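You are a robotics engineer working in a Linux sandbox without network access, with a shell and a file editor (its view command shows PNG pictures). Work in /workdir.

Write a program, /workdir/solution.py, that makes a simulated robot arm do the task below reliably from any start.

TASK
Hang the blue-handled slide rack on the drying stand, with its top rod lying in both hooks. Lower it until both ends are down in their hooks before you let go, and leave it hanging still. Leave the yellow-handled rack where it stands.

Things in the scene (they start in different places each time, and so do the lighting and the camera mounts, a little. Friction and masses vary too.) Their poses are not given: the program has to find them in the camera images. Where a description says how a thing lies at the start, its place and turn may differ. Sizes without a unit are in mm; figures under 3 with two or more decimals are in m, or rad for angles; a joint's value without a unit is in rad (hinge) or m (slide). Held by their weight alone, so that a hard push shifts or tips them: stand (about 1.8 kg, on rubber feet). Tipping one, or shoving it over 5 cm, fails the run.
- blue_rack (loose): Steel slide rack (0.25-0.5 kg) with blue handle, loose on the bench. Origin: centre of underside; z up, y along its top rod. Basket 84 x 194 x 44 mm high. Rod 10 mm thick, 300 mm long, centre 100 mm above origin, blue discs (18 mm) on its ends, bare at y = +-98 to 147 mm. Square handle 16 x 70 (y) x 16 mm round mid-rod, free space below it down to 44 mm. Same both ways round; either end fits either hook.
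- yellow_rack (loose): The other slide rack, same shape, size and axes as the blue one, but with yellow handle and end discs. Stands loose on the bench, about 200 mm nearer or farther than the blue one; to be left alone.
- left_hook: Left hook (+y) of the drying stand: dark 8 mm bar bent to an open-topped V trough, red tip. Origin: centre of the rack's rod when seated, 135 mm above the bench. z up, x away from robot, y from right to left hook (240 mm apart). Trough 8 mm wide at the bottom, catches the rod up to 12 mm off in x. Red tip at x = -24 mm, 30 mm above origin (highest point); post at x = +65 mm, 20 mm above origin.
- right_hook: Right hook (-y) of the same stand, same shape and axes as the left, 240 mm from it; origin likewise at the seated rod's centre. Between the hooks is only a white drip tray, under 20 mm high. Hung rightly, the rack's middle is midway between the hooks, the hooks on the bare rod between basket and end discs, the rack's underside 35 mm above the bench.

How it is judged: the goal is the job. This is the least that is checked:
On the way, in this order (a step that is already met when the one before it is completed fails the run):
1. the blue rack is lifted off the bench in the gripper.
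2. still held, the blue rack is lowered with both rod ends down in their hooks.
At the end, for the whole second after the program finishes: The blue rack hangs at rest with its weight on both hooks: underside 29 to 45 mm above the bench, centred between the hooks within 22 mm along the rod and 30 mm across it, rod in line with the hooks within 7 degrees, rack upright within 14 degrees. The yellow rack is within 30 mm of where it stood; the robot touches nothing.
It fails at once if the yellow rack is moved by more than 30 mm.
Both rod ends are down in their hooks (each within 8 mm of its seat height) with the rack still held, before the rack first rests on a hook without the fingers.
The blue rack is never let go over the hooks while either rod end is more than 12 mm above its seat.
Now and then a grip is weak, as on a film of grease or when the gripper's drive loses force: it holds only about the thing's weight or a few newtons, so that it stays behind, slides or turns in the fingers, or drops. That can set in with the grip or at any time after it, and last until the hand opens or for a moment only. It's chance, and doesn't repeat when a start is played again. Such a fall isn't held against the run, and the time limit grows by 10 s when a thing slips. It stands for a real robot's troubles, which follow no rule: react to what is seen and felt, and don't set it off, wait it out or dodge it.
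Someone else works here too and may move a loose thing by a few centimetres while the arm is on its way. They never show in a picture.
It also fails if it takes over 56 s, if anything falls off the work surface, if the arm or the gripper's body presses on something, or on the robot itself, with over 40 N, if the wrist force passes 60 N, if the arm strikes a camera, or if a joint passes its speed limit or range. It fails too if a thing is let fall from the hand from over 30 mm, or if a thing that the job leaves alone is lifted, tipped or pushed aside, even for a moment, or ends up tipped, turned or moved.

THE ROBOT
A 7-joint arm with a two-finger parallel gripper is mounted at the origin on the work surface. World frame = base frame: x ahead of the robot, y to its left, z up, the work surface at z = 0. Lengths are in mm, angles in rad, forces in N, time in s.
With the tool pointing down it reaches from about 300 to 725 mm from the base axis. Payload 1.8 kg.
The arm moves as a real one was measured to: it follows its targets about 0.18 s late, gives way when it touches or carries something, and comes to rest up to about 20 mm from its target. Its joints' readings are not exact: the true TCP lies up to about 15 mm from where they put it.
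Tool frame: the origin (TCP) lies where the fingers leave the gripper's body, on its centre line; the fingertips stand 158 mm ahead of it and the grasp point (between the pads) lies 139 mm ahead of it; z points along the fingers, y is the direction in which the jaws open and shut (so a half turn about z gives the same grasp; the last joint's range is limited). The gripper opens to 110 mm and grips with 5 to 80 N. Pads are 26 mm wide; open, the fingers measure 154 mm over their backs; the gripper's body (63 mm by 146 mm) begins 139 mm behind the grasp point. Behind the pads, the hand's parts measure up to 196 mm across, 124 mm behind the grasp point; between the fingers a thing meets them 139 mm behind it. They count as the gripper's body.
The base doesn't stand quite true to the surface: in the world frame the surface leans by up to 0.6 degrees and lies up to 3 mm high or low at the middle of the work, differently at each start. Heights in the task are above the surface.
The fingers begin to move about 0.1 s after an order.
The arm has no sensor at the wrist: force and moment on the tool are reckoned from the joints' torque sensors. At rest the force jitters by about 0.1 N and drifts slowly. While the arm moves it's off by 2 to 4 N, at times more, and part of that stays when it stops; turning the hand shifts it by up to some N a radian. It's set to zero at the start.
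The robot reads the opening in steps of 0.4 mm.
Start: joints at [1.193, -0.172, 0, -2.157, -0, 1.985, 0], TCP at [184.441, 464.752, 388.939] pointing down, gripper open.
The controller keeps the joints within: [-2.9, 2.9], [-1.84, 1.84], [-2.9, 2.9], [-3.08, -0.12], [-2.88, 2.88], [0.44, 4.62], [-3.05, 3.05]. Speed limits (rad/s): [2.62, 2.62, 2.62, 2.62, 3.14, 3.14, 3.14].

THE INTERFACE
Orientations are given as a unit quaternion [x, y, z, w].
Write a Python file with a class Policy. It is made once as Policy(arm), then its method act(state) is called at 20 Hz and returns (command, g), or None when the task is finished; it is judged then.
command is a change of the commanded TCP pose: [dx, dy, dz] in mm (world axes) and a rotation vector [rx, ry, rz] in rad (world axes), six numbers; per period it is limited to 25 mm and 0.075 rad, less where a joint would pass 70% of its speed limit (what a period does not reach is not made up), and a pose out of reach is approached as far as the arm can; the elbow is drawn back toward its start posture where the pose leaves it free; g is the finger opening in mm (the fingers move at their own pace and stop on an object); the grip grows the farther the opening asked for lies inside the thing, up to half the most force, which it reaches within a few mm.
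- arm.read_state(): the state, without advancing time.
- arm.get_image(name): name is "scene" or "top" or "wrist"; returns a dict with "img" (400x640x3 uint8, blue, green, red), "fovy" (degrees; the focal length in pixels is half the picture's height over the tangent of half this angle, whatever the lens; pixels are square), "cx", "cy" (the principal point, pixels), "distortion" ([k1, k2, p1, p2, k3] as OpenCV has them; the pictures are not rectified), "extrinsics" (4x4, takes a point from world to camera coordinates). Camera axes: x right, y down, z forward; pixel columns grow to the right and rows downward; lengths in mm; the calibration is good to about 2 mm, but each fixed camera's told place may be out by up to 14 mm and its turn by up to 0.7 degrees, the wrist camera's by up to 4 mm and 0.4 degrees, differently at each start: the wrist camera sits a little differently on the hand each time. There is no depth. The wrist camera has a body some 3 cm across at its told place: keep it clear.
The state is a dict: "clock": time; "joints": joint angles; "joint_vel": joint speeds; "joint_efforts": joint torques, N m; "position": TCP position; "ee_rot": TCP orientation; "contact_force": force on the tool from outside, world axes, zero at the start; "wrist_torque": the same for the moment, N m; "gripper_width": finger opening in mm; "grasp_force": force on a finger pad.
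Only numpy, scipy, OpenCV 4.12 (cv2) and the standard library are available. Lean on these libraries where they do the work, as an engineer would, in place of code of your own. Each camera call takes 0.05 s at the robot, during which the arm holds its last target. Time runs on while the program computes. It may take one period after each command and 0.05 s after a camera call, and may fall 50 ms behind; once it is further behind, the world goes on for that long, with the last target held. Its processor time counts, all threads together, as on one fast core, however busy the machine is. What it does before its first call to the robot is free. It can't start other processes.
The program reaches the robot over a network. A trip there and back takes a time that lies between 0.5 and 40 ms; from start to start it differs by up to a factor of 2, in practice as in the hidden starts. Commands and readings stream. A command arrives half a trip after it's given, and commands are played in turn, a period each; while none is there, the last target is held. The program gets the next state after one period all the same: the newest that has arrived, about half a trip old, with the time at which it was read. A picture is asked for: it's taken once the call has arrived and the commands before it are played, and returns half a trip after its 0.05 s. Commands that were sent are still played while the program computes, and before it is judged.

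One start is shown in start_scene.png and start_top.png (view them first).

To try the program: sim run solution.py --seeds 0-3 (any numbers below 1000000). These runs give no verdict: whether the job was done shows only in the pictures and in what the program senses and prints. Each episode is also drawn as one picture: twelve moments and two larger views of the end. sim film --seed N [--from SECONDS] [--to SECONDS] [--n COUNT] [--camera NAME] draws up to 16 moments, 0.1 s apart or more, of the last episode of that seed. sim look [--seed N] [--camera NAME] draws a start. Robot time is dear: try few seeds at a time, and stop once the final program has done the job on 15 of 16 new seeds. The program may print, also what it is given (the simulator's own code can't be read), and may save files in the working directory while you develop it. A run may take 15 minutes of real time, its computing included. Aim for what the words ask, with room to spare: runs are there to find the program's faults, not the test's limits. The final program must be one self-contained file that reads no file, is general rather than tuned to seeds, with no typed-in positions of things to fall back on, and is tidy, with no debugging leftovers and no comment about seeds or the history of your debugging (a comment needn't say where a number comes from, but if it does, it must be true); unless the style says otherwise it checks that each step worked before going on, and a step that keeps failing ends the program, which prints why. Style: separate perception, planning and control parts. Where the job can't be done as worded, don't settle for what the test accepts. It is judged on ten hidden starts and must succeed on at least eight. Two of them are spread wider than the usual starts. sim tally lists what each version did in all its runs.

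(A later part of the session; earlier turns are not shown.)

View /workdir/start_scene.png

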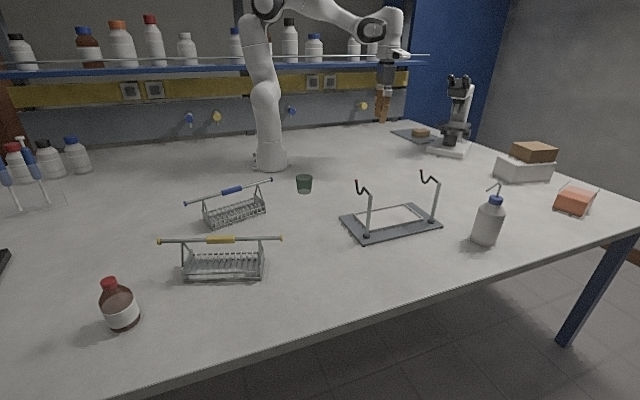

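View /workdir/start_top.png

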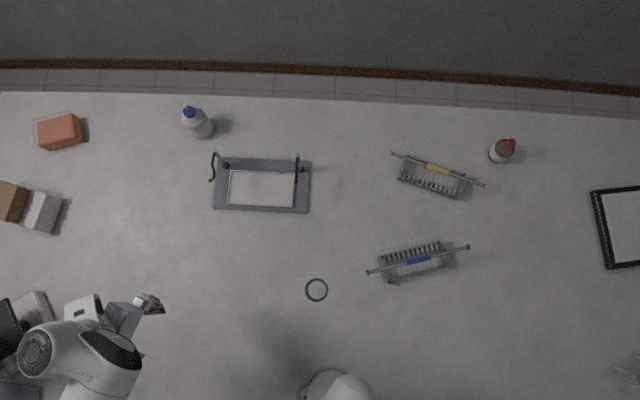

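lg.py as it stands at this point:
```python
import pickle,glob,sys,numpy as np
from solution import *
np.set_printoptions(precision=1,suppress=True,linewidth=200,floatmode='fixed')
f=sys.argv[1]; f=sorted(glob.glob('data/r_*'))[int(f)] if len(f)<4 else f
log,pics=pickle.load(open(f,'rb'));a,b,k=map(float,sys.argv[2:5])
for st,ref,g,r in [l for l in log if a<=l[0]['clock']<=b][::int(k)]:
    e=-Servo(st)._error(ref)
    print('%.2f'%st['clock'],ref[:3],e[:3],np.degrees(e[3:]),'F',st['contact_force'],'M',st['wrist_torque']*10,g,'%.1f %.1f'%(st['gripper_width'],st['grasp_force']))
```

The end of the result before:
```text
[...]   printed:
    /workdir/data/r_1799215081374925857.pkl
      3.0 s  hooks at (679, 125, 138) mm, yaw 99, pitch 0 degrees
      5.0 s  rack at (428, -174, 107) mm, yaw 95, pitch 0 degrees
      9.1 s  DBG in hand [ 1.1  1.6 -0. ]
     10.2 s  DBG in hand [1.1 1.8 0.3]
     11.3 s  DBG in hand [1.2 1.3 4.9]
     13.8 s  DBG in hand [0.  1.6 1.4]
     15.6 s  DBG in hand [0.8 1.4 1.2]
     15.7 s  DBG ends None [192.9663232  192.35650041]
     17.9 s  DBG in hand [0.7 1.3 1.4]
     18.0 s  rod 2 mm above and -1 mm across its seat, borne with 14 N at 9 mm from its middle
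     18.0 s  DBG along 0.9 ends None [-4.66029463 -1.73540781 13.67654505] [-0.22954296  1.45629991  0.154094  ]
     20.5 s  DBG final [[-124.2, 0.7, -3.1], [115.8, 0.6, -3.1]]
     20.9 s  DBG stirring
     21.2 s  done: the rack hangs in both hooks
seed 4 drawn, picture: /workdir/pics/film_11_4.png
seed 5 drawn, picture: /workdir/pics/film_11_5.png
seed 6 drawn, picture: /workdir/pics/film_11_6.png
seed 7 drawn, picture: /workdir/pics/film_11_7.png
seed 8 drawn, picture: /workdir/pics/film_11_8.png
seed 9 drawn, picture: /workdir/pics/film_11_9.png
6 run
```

```bash
cd /workdir; python3 lg.py data/r_1799215058040779005.pkl 4.5 15 3; echo; python3 lg.py data/r_1799215058040752974.pkl 7.5 10.3 1; sim film --seed 4 --from 6 --to 13 --n 12 --camera wrist; sim tally
```

```text
4.54 [ 566.9 -188.0  299.9] [-1.8 10.2 -0.4] [-0.4 -0.1 -1.2] F [ 5.2 -0.0 -0.8] M [-1.2 -7.5  0.9] 56.0 110.0 0.0
4.78 [ 567.2 -188.4  298.6] [ 1.5  8.1 -0.5] [-0.4 -0.2  1.1] F [ 5.5 -0.7  0.3] M [-2.4 -8.4  0.3] 56.0 108.5 0.0
4.93 [ 567.8 -189.3  296.0] [0.3 6.6 2.0] [-0.4 -0.2  4.2] F [5.6 0.6 0.7] M [-0.3 -8.7  1.1] 56.0 63.5 0.0
5.08 [ 568.7 -190.5  292.0] [-1.5  5.0  5.7] [-0.3 -0.3  8.2] F [ 5.2  1.0 -0.6] M [ 0.3 -7.6  1.2] 56.0 56.3 0.0
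5.23 [ 569.8 -192.2  287.0] [-3.3  4.8  9.5] [-0.3 -0.3 11.2] F [ 5.4 -1.2  0.1] M [-3.1 -8.1  0.5] 56.0 55.9 0.0
5.38 [ 571.2 -194.1  280.9] [-4.9  6.9 12.0] [-0.3  0.0 13.7] F [4.0 0.4 0.3] M [-0.8 -6.3  1.1] 56.0 55.9 0.0
5.53 [ 572.8 -196.3  273.9] [-6.2  8.9 13.2] [-0.2  0.4 16.2] F [ 4.1 -0.7  0.2] M [-2.6 -6.5  0.7] 56.0 55.9 0.0
5.68 [ 574.5 -198.8  266.3] [-4.7  7.8 14.8] [-0.4  0.3 18.4] F [ 3.5  0.6 -0.0] M [-0.6 -5.4  1.4] 56.0 55.9 0.0
5.83 [ 576.4 -201.4  258.0] [-3.1  5.8 16.8] [-0.7  0.2 20.3] F [ 3.3 -0.6  0.4] M [-2.2 -5.2  1.1] 56.0 55.9 0.0
5.98 [ 578.3 -204.2  249.3] [-2.2  5.2 19.1] [-0.9  0.3 21.8] F [ 2.8  0.1 -0.2] M [-1.0 -3.9  1.4] 56.0 55.9 0.0
6.13 [ 580.4 -207.1  240.3] [-1.0  5.8 20.9] [-1.0  0.4 23.0] F [ 1.3  0.5 -0.5] M [-0.2 -1.3  0.7] 56.0 55.9 0.0
6.28 [ 582.5 -210.0  231.1] [-0.8  6.3 20.7] [-1.0  0.4 23.9] F [0.9 0.7 0.6] M [-0.1 -1.3  0.6] 56.0 55.9 0.0
6.43 [ 584.6 -213.0  221.9] [-1.9  6.0 19.8] [-1.0  0.6 24.4] F [ 0.1  1.4 -0.4] M [1.3 0.5 0.3] 56.0 55.9 0.0
6.58 [ 586.6 -215.9  212.7] [-2.9  5.5 19.7] [-1.0  0.6 24.6] F [-0.1  2.7  0.8] M [ 2.8  1.2 -0.4] 56.0 55.9 0.0
6.73 [ 588.7 -218.8  203.8] [-3.1  5.6 20.2] [-1.0  0.6 24.4] F [1.8 3.2 1.6] M [ 3.5 -1.4  0.4] 56.0 55.9 0.0
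6.88 [ 590.6 -221.5  195.2] [-2.9  6.0 20.1] [-0.9  0.6 23.9] F [ 2.0  3.0 -0.6] M [ 4.7 -2.3  0.3] 56.0 55.9 0.0
7.03 [ 592.4 -224.1  187.2] [-2.8  6.1 18.9] [-0.8  0.6 23.0] F [0.3 4.8 0.3] M [ 7.2  0.5 -1.6] 56.0 55.9 0.0
7.18 [ 594.1 -226.5  179.7] [-2.9  5.9 17.3] [-0.6  0.6 21.7] F [ 3.4  5.5 -0.0] M [ 8.4 -4.1 -0.8] 56.0 55.9 0.0
7.33 [ 595.6 -228.6  173.1] [-2.7  5.7 15.8] [-0.4  0.5 20.0] F [ 2.8  6.6 -0.2] M [10.5 -3.0 -2.2] 56.0 55.9 0.0
7.48 [ 596.9 -230.5  167.3] [-2.3  5.9 14.5] [-0.2  0.3 17.9] F [ 0.9  6.1 -0.9] M [10.1 -1.2 -2.7] 56.0 55.9 0.0
7.63 [ 598.0 -232.0  162.6] [-1.8  6.1 12.8] [ 0.0  0.1 15.5] F [ 2.7  5.8 -1.1] M [ 9.6 -3.9 -2.8] 56.0 55.9 0.0
7.78 [ 598.8 -233.1  159.1] [-1.2  6.0 10.4] [ 0.2  0.0 12.7] F [ 4.6  7.2 -1.7] M [11.8 -7.3 -3.6] 56.0 55.9 0.0
7.93 [ 599.3 -233.8  156.9] [-1.3  4.5  7.4] [0.2 0.1 9.6] F [3.9 9.1 0.8] M [14.7 -4.9 -4.7] 56.0 55.9 0.0
8.08 [ 599.5 -234.1  156.1] [-1.7  2.3  4.2] [-0.0  0.1  6.1] F [ 4.3  8.0 -0.6] M [13.2 -6.3 -4.5] 56.0 55.9 0.0
8.23 [ 599.5 -234.1  156.1] [-1.7  1.1  1.9] [-0.0  0.1  3.3] F [ 5.6  9.0 -0.4] M [14.5 -8.2 -5.1] 56.0 55.9 0.0
8.47 [ 599.6 -233.7  148.7] [-1.5  0.8  8.3] [0.1 0.0 1.6] F [ 4.6  8.8 -0.1] M [14.2 -6.6 -5.1] 56.0 55.9 0.0
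8.62 [ 599.9 -232.8  131.8] [-1.4 -0.3 24.5] [ 0.0 -0.0  1.2] F [4.9 7.8 0.3] M [12.9 -7.1 -4.4] 56.0 55.9 0.0
8.77 [ 600.3 -231.8  113.6] [ 0.4 -1.7 36.2] [-0.1 -0.2  0.8] F [4.8 6.7 1.1] M [11.1 -6.9 -3.9] 56.0 55.9 0.0
8.92 [ 600.5 -231.2  102.2] [ 1.0 -1.9 30.5] [-0.1 -0.2  0.5] F [3.9 5.7 1.6] M [ 9.7 -4.7 -3.2] 56.0 55.9 0.0
9.07 [ 600.6 -231.2  101.2] [-0.0 -0.9 11.3] [-0.1  0.1  0.5] F [ 4.5  6.4 -0.6] M [11.0 -6.5 -3.7] 56.0 55.9 0.0
9.22 [ 600.6 -231.2  101.2] [-0.5 -0.3  0.2] [-0.0  0.4  0.4] F [4.2 8.2 0.9] M [13.7 -4.9 -4.8] 56.0 55.9 0.0
9.45 [ 600.6 -231.2  101.2] [ 1.2 -1.2 -0.1] [-0.1  0.1  0.3] F [3.7 7.1 1.8] M [12.0 -4.5 -4.1] 0.0 55.9 0.0
9.60 [ 600.6 -231.2  101.2] [ 1.5 -1.5 -0.1] [-0.1  0.0  0.2] F [3.8 6.9 1.6] M [11.6 -4.6 -3.9] 0.0 42.0 0.0
9.75 [ 600.6 -231.2  101.2] [ 1.7 -1.4 -0.3] [-0.1  0.0  0.2] F [ 4.0  6.3 -0.7] M [10.4 -4.1 -3.8] 0.0 13.6 40.0
9.90 [ 600.6 -231.2  101.2] [ 1.8 -1.2 -0.5] [-0.1  0.0  0.2] F [3.9 6.1 0.8] M [10.2 -4.9 -3.5] 0.0 14.4 11.4
10.14 [ 600.6 -231.2  107.5] [ 1.8 -1.2 -6.8] [-0.1 -0.0  0.2] F [4.1 6.4 1.1] M [10.7 -5.4 -3.5] 0.0 14.7 7.9
10.29 [ 600.6 -231.2  119.0] [  1.8  -1.2 -18.1] [-0.1 -0.0  0.2] F [3.5 6.1 0.1] M [10.6 -4.1 -3.6] 0.0 14.7 7.9
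10.44 [ 600.6 -231.2  125.2] [  2.9  -2.0 -20.8] [-0.3 -0.3  0.2] F [ 2.3  5.9 -0.7] M [ 9.9 -1.4 -3.6] 0.0 15.1 7.9
10.59 [ 600.6 -231.2  125.2] [  4.5  -2.8 -11.5] [-0.4 -0.8  0.2] F [ 3.7  7.6 -0.4] M [12.1 -4.2 -4.4] 0.0 15.1 7.9
10.74 [ 600.6 -231.2  125.2] [ 3.2 -1.6 -2.8] [-0.3 -0.9  0.1] F [ 3.1  7.1 -1.7] M [11.5 -4.6 -4.2] 0.0 15.1 7.9
10.89 [ 600.6 -231.2  123.5] [ 1.8 -0.2  2.4] [-0.2 -0.7  0.1] F [ 3.9  7.8 -0.3] M [12.1 -6.0 -4.3] 0.0 15.1 7.9
11.12 [ 600.6 -231.2  118.2] [ 1.7 -0.0  7.6] [-0.2 -0.7  0.1] F [4.1 7.7 0.3] M [12.4 -6.6 -4.3] 0.0 15.1 7.9
11.28 [ 600.6 -231.2  113.0] [ 1.6  0.1 12.8] [-0.1 -0.7  0.1] F [4.1 8.0 0.5] M [13.1 -6.6 -4.4] 0.0 15.1 7.9
11.43 [ 600.6 -231.2  107.7] [ 1.2  0.5 16.6] [-0.1 -0.6  0.1] F [4.0 8.6 1.7] M [14.3 -6.1 -4.5] 0.0 15.1 7.9
11.57 [ 600.6 -231.2  102.5] [ 0.2  1.8 17.6] [ 0.1 -0.2  0.1] F [5.0 8.0 0.1] M [13.6 -9.3 -4.1] 0.0 15.1 7.9
11.72 [ 600.6 -231.2   97.2] [-1.2  3.1 17.5] [0.3 0.2 0.0] F [7.3 7.5 1.0] M [ 12.8 -12.1  -4.2] 0.0 15.1 7.9
11.88 [ 600.6 -231.2   92.0] [-2.9  3.8 17.4] [0.5 0.6 0.0] F [5.9 7.1 0.8] M [ 12.3 -10.2  -4.2] 0.0 15.1 7.9
12.03 [ 600.6 -231.2   92.0] [-4.0  3.9 12.6] [0.6 0.9 0.0] F [6.1 8.1 1.1] M [13.9 -9.9 -4.6] 0.0 15.1 7.9
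12.18 [ 600.6 -231.2   92.0] [-4.0  3.9  8.6] [0.6 1.1 0.0] F [ 6.0  8.8 -0.1] M [ 14.7 -10.4  -4.9] 0.0 14.7 7.9
12.32 [ 600.6 -231.2   92.0] [-4.0  4.0  7.3] [0.6 1.1 0.0] F [6.4 8.5 0.3] M [ 14.5 -10.8  -5.0] 56.0 14.7 7.9
12.47 [ 600.6 -231.2   92.0] [-4.2  3.7  7.2] [0.6 1.1 0.0] F [ 5.8  8.2 -0.4] M [13.2 -9.0 -5.0] 56.0 28.7 0.0
12.62 [ 600.6 -231.2   92.0] [-4.9  2.3  7.0] [ 0.5  1.2 -0.0] F [5.0 8.6 0.0] M [13.9 -7.7 -5.2] 56.0 54.8 0.0
12.78 [ 600.6 -231.2   95.4] [-5.1  1.8  3.5] [ 0.5  1.2 -0.0] F [5.2 8.1 0.3] M [12.9 -7.8 -5.0] 56.0 55.9 0.0
12.93 [ 600.6 -231.2  110.8] [ -3.1   1.2 -12.1] [ 0.3  0.7 -0.0] F [3.8 7.7 1.0] M [12.6 -5.4 -4.6] 56.0 55.9 0.0
13.07 [ 600.6 -231.2  133.0] [ -0.7   0.7 -34.3] [0.1 0.2 0.0] F [3.9 7.9 0.2] M [12.9 -5.6 -4.6] 56.0 55.9 0.0
13.22 [ 600.6 -231.2  156.3] [  2.0  -0.1 -51.1] [-0.1 -0.3  0.1] F [ 4.4  6.7 -1.0] M [11.4 -5.9 -3.8] 56.0 55.9 0.0
13.38 [ 600.6 -231.2  174.6] [  4.5  -0.9 -49.3] [-0.2 -0.7  0.1] F [ 4.7  7.5 -0.1] M [12.6 -6.2 -4.3] 56.0 55.9 0.0
13.53 [ 600.6 -231.2  182.0] [  3.2  -0.5 -27.6] [-0.1 -0.5  0.0] F [ 3.4  6.8 -0.1] M [11.2 -4.8 -3.8] 56.0 55.9 0.0
13.68 [ 600.4 -231.0  182.6] [ 1.8 -0.2 -5.3] [-0.1 -0.7 -0.9] F [4.0 8.7 1.4] M [14.1 -5.8 -4.6] 110.0 55.9 0.0
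13.82 [ 600.1 -230.6  184.4] [ 1.1 -0.5 -1.7] [-0.2 -0.8 -3.6] F [ 5.0  7.1 -1.1] M [11.6 -7.6 -4.0] 110.0 88.5 0.0
13.97 [ 599.5 -229.9  187.3] [ 0.3 -0.3 -6.9] [-0.3 -0.4 -7.6] F [ 5.1  6.9 -0.9] M [11.3 -7.6 -4.1] 110.0 109.2 0.0
14.12 [ 598.8 -229.0  191.2] [  0.6   0.1 -11.2] [ -0.3  -0.3 -10.6] F [ 4.6  6.8 -0.3] M [11.1 -6.7 -3.8] 110.0 110.0 0.0
14.28 [ 597.9 -227.8  195.9] [  1.7  -2.0 -13.9] [ -0.5  -0.2 -13.0] F [ 3.6  8.0 -1.3] M [13.0 -5.5 -4.0] 110.0 110.0 0.0
14.43 [ 596.8 -226.5  201.4] [  3.0  -5.2 -14.7] [ -0.7  -0.2 -15.5] F [ 4.5  6.6 -0.5] M [10.9 -6.3 -3.6] 110.0 110.0 0.0
14.57 [ 595.7 -225.1  207.5] [  3.3  -6.8 -14.5] [ -0.9  -0.3 -17.7] F [3.1 5.5 0.3] M [ 9.1 -3.8 -2.7] 110.0 110.0 0.0
14.72 [ 594.4 -223.5  214.1] [  2.6  -6.0 -14.3] [ -0.9  -0.3 -19.7] F [ 2.9  5.7 -1.1] M [ 9.4 -4.1 -2.5] 110.0 110.0 0.0
14.88 [ 593.1 -221.8  221.1] [  2.2  -4.2 -14.6] [ -0.6  -0.3 -21.3] F [ 1.9  6.0 -0.6] M [ 9.7 -2.3 -2.4] 110.0 110.0 0.0

7.53 [ 423.2 -247.6  110.7] [ 0.7 -0.6  2.1] [ 0.0  0.1 -0.0] F [ 1.1 -1.7  1.4] M [-5.4 -1.3  1.8] 56.0 55.9 0.0
7.58 [ 423.2 -247.6  110.7] [ 0.9 -0.6  2.2] [ 0.0  0.1 -0.0] F [ 1.3 -1.7  1.2] M [-5.1 -1.7  2.0] 0.0 55.9 0.0
7.71 [ 423.2 -247.6  110.7] [ 1.1 -0.6  2.2] [ 0.0  0.1 -0.0] F [ 1.4 -1.2  1.6] M [-5.1 -2.1  2.4] 0.0 55.9 0.0
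7.76 [ 423.2 -247.6  110.7] [ 1.1 -0.5  2.2] [ 0.0  0.1 -0.0] F [ 1.5 -1.3  1.4] M [-4.9 -2.0  2.6] 0.0 55.9 0.0
7.81 [ 423.2 -247.6  110.7] [ 1.1 -0.5  2.2] [ 0.0  0.1 -0.0] F [ 1.5 -1.3  1.4] M [-4.8 -2.2  2.6] 0.0 52.9 0.0
7.86 [ 423.2 -247.6  110.7] [ 1.2 -0.4  2.2] [ 0.0  0.1 -0.0] F [ 1.5 -1.1  1.3] M [-4.7 -2.0  2.4] 0.0 38.9 0.0
7.91 [ 423.2 -247.6  110.7] [ 1.2 -0.4  2.3] [ 0.0  0.0 -0.0] F [-0.3  0.9  6.1] M [5.2 6.4 2.2] 0.0 20.4 3.1
7.96 [ 423.2 -247.6  110.7] [ 1.6 -0.4  2.0] [-0.0 -0.1  0.0] F [ 2.1 -1.7 -1.1] M [-8.3 -4.1  1.7] 0.0 13.6 40.0
8.01 [ 423.2 -247.6  110.7] [ 1.3 -0.2  1.5] [ 0.0 -0.0 -0.0] F [ 0.3 -0.3  3.7] M [-4.3 -0.8  2.4] 0.0 13.6 40.0
8.06 [ 423.2 -247.6  110.7] [ 1.3 -0.2  1.5] [ 0.0 -0.0 -0.0] F [ 0.8 -0.7  3.3] M [-4.2 -1.3  1.9] 0.0 13.6 40.0
8.11 [ 423.2 -247.6  110.7] [ 1.4 -0.2  1.5] [-0.0 -0.0 -0.0] F [ 0.7 -0.9  3.3] M [-5.5 -0.8  1.6] 0.0 13.6 40.0
8.16 [ 423.2 -247.6  110.7] [ 1.4 -0.2  1.5] [-0.0 -0.0 -0.0] F [ 0.6 -0.8  3.1] M [-4.9 -1.0  1.5] 0.0 13.6 40.0
8.21 [ 423.2 -247.6  111.5] [ 1.4 -0.2  0.7] [-0.0 -0.0  0.0] F [ 0.6 -0.9  3.0] M [-5.3 -1.1  1.8] 0.0 13.6 40.0
8.34 [ 423.2 -247.6  113.7] [ 1.4 -0.2 -1.5] [-0.0 -0.0  0.0] F [ 0.8 -0.9  2.5] M [-4.9 -1.5  1.8] 0.0 13.6 40.0
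8.39 [ 423.2 -247.6  116.9] [ 1.4 -0.2 -4.7] [-0.0 -0.0  0.0] F [ 0.8 -0.9  2.4] M [-5.2 -1.6  1.8] 0.0 13.6 40.0
8.44 [ 423.2 -247.6  120.7] [ 1.4 -0.2 -8.4] [-0.0 -0.0  0.0] F [ 1.0 -0.7  2.4] M [-4.8 -2.0  1.7] 0.0 13.6 40.0
8.49 [ 423.2 -247.6  124.7] [  1.4  -0.2 -12.4] [-0.0 -0.0  0.0] F [ 1.0 -0.8  2.3] M [-4.9 -2.0  1.7] 0.0 13.6 40.0
8.54 [ 423.2 -247.6  128.4] [  1.4  -0.2 -16.2] [-0.0 -0.0  0.0] F [ 1.5 -1.1  0.8] M [-6.1 -3.2  1.8] 0.0 13.6 40.0
8.59 [ 423.2 -247.6  131.6] [  1.4  -0.3 -19.3] [-0.0 -0.1 -0.0] F [ 1.3 -1.2 -0.3] M [-6.2 -2.6  1.7] 0.0 13.6 40.0
8.64 [ 423.2 -247.6  133.8] [  1.4  -0.4 -21.2] [-0.0 -0.1 -0.0] F [ 1.0 -0.5 -2.1] M [-4.1 -1.3  1.9] 0.0 13.6 40.0
8.69 [ 423.2 -247.6  134.7] [  1.5  -0.6 -21.7] [-0.1 -0.1 -0.0] F [ 0.9 -0.4 -2.7] M [-3.6 -1.1  1.3] 0.0 13.6 40.0
8.74 [ 423.2 -247.6  134.7] [  1.7  -0.9 -21.0] [-0.1 -0.2 -0.0] F [ 1.0 -0.6 -2.6] M [-4.7 -1.0  2.0] 0.0 13.6 40.0
8.79 [ 423.2 -247.6  134.7] [  2.1  -1.1 -19.7] [-0.1 -0.3 -0.1] F [ 0.4 -0.9 -3.2] M [-3.9 -0.2  0.3] 0.0 13.6 40.0
8.84 [ 423.2 -247.6  134.7] [  2.2  -1.1 -18.0] [-0.2 -0.4 -0.1] F [ 0.4 -1.3 -3.0] M [-4.6 -0.2  0.4] 0.0 13.6 40.0
8.89 [ 423.2 -247.6  134.7] [  2.0  -0.9 -15.9] [-0.1 -0.4 -0.1] F [ 0.5 -2.3 -2.9] M [-5.9 -0.3  0.7] 0.0 13.6 40.0
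8.94 [ 423.2 -247.6  134.7] [  1.7  -0.6 -13.5] [-0.1 -0.4 -0.1] F [ 1.1 -1.1 -3.8] M [-2.5 -1.2  1.8] 0.0 13.6 40.0
8.99 [ 423.2 -247.6  134.7] [  1.4  -0.1 -11.0] [-0.1 -0.4 -0.1] F [ 1.4  0.2 -3.5] M [-0.6 -1.3  2.4] 0.0 13.6 40.0
9.04 [ 423.2 -247.6  134.7] [ 1.1  0.3 -8.5] [-0.0 -0.4 -0.0] F [ 1.3  0.1 -3.9] M [ 0.1 -1.2  2.5] 0.0 13.6 40.0
9.09 [ 423.2 -247.6  134.7] [ 0.9  0.6 -6.1] [ 0.0 -0.4 -0.0] F [ 1.5 -1.2 -3.5] M [-2.1 -1.6  2.8] 0.0 13.6 40.0
9.14 [ 423.2 -247.6  134.7] [ 0.8  0.8 -4.1] [ 0.0 -0.4 -0.0] F [ 1.1 -1.5 -3.8] M [-2.0 -0.9  1.9] 0.0 13.6 40.0
9.19 [ 423.2 -247.6  134.7] [ 0.8  0.9 -2.5] [ 0.0 -0.5 -0.0] F [ 0.7 -2.3 -4.8] M [-1.3 -0.1  1.3] 0.0 13.6 40.0
9.24 [ 423.2 -247.6  135.6] [ 0.8  0.9 -2.4] [ 0.0 -0.5 -0.0] F [ 0.9 -3.3 -3.9] M [-4.7 -0.5  1.3] 0.0 13.6 40.0
9.38 [ 423.2 -247.6  138.3] [ 0.7  0.8 -4.6] [ 0.0 -0.5 -0.0] F [ 1.4 -4.1 -4.3] M [-5.6 -1.4  2.4] 0.0 13.6 40.0
9.43 [ 423.2 -247.6  142.6] [ 0.6  0.8 -8.9] [ 0.0 -0.5 -0.0] F [ 1.8 -4.1 -4.4] M [-5.7 -1.9  2.8] 0.0 13.6 40.0
9.47 [ 423.2 -247.6  148.3] [  0.4   0.8 -14.7] [ 0.0 -0.4 -0.0] F [ 1.6 -4.2 -4.5] M [-5.9 -1.8  2.5] 0.0 13.6 40.0
9.53 [ 423.2 -247.6  155.3] [  0.3   0.9 -21.6] [ 0.0 -0.4 -0.0] F [ 1.6 -4.2 -4.0] M [-5.9 -1.9  2.7] 0.0 12.9 37.0
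9.57 [ 423.2 -247.6  163.4] [  0.1   1.0 -29.2] [ 0.1 -0.3 -0.0] F [ 2.3 -3.5 -3.8] M [-6.0 -3.0  4.2] 0.0 12.9 36.6
9.62 [ 423.2 -247.6  172.4] [  0.1   1.0 -36.9] [ 0.2 -0.2 -0.0] F [ 1.3 -3.7 -4.2] M [-5.9 -1.7  2.5] 0.0 12.5 36.4
9.68 [ 423.2 -247.6  182.1] [ -0.1   1.3 -44.1] [ 0.3  0.0 -0.0] F [-0.8 -2.4 -0.8] M [-8.3  1.4  1.3] 0.0 7.9 29.6
9.72 [ 423.2 -247.6  182.1] [  2.0   0.1 -38.6] [ 0.2 -0.2 -0.0] F [ 1.0 -1.6 -2.5] M [-1.5 -0.8  1.3] 56.0 2.6 0.0
9.78 [ 423.2 -247.6  182.1] [  3.3  -0.6 -31.3] [ 0.2 -0.2 -0.0] F [ 0.5 -2.3 -1.1] M [-3.9  0.2  0.3] 56.0 1.1 0.0
9.82 [ 423.2 -247.6  182.1] [  4.3  -1.0 -22.7] [ 0.3 -0.2 -0.0] F [ 0.6 -1.7 -0.4] M [-3.4 -0.1  0.3] 56.0 0.4 0.0
9.88 [ 423.2 -247.6  182.1] [  5.4  -1.4 -13.5] [ 0.2 -0.3  0.0] F [-0.0 -0.6  0.9] M [-1.8  0.9 -0.7] 56.0 3.4 0.0
9.93 [ 423.2 -247.6  182.1] [ 6.5 -1.8 -5.1] [ 0.2 -0.6  0.0] F [-0.2 -0.2  0.6] M [ 0.6  0.8 -0.9] 56.0 17.4 0.0
9.97 [ 423.2 -247.6  182.1] [ 7.1 -2.0  1.5] [ 0.0 -0.9  0.0] F [0.9 0.5 1.1] M [ 1.1 -0.6  1.2] 56.0 35.9 0.0
10.03 [ 423.2 -247.6  182.1] [ 7.2 -2.0  6.0] [-0.0 -1.1  0.0] F [1.4 0.3 0.9] M [ 1.1 -1.3  2.2] 56.0 49.1 0.0
10.07 [ 423.2 -247.6  182.1] [ 6.9 -1.8  8.5] [-0.1 -1.2  0.0] F [0.4 1.7 1.8] M [ 0.7 -0.2  1.3] 56.0 53.7 0.0
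10.12 [ 423.2 -247.6  182.1] [ 6.7 -1.7  9.7] [-0.1 -1.3  0.0] F [0.0 0.7 2.2] M [-1.8  0.8  0.3] 56.0 55.2 0.0
10.18 [ 423.2 -247.6  183.1] [ 6.6 -1.8  8.9] [-0.1 -1.3  0.0] F [0.5 0.2 1.5] M [-3.1  0.2  0.1] 56.0 55.6 0.0
10.22 [ 423.2 -247.6  185.8] [ 6.4 -1.7  6.1] [-0.1 -1.2  0.0] F [0.4 0.1 1.5] M [-3.2  0.3  0.7] 56.0 55.9 0.0
10.28 [ 423.2 -247.6  190.0] [ 6.3 -1.6  1.8] [-0.1 -1.2  0.0] F [0.9 0.0 1.4] M [-3.0 -0.6  1.3] 56.0 55.9 0.0
picture: /workdir/pics/part_0_4.png
version 1, probe0.py: 2 runs, on seeds 0-1; peak wrist force 0 N, highest fall 0 mm, largest shift of a thing to be left alone 0 mm
version 2, probe1.py: 1 runs, on seeds 3; peak wrist force 5 N, highest fall 0 mm, largest shift of a thing to be left alone 0 mm
version 3, dev.py: 2 runs, on seeds 0-1; peak wrist force 12 N, highest fall 0 mm, largest shift of a thing to be left alone 0 mm
version 4, dev.py: 6 runs, on seeds 4-9; peak wrist force 12 N, highest fall 0 mm, largest shift of a thing to be left alone 0 mm
The program as it stands hasn't run.
```

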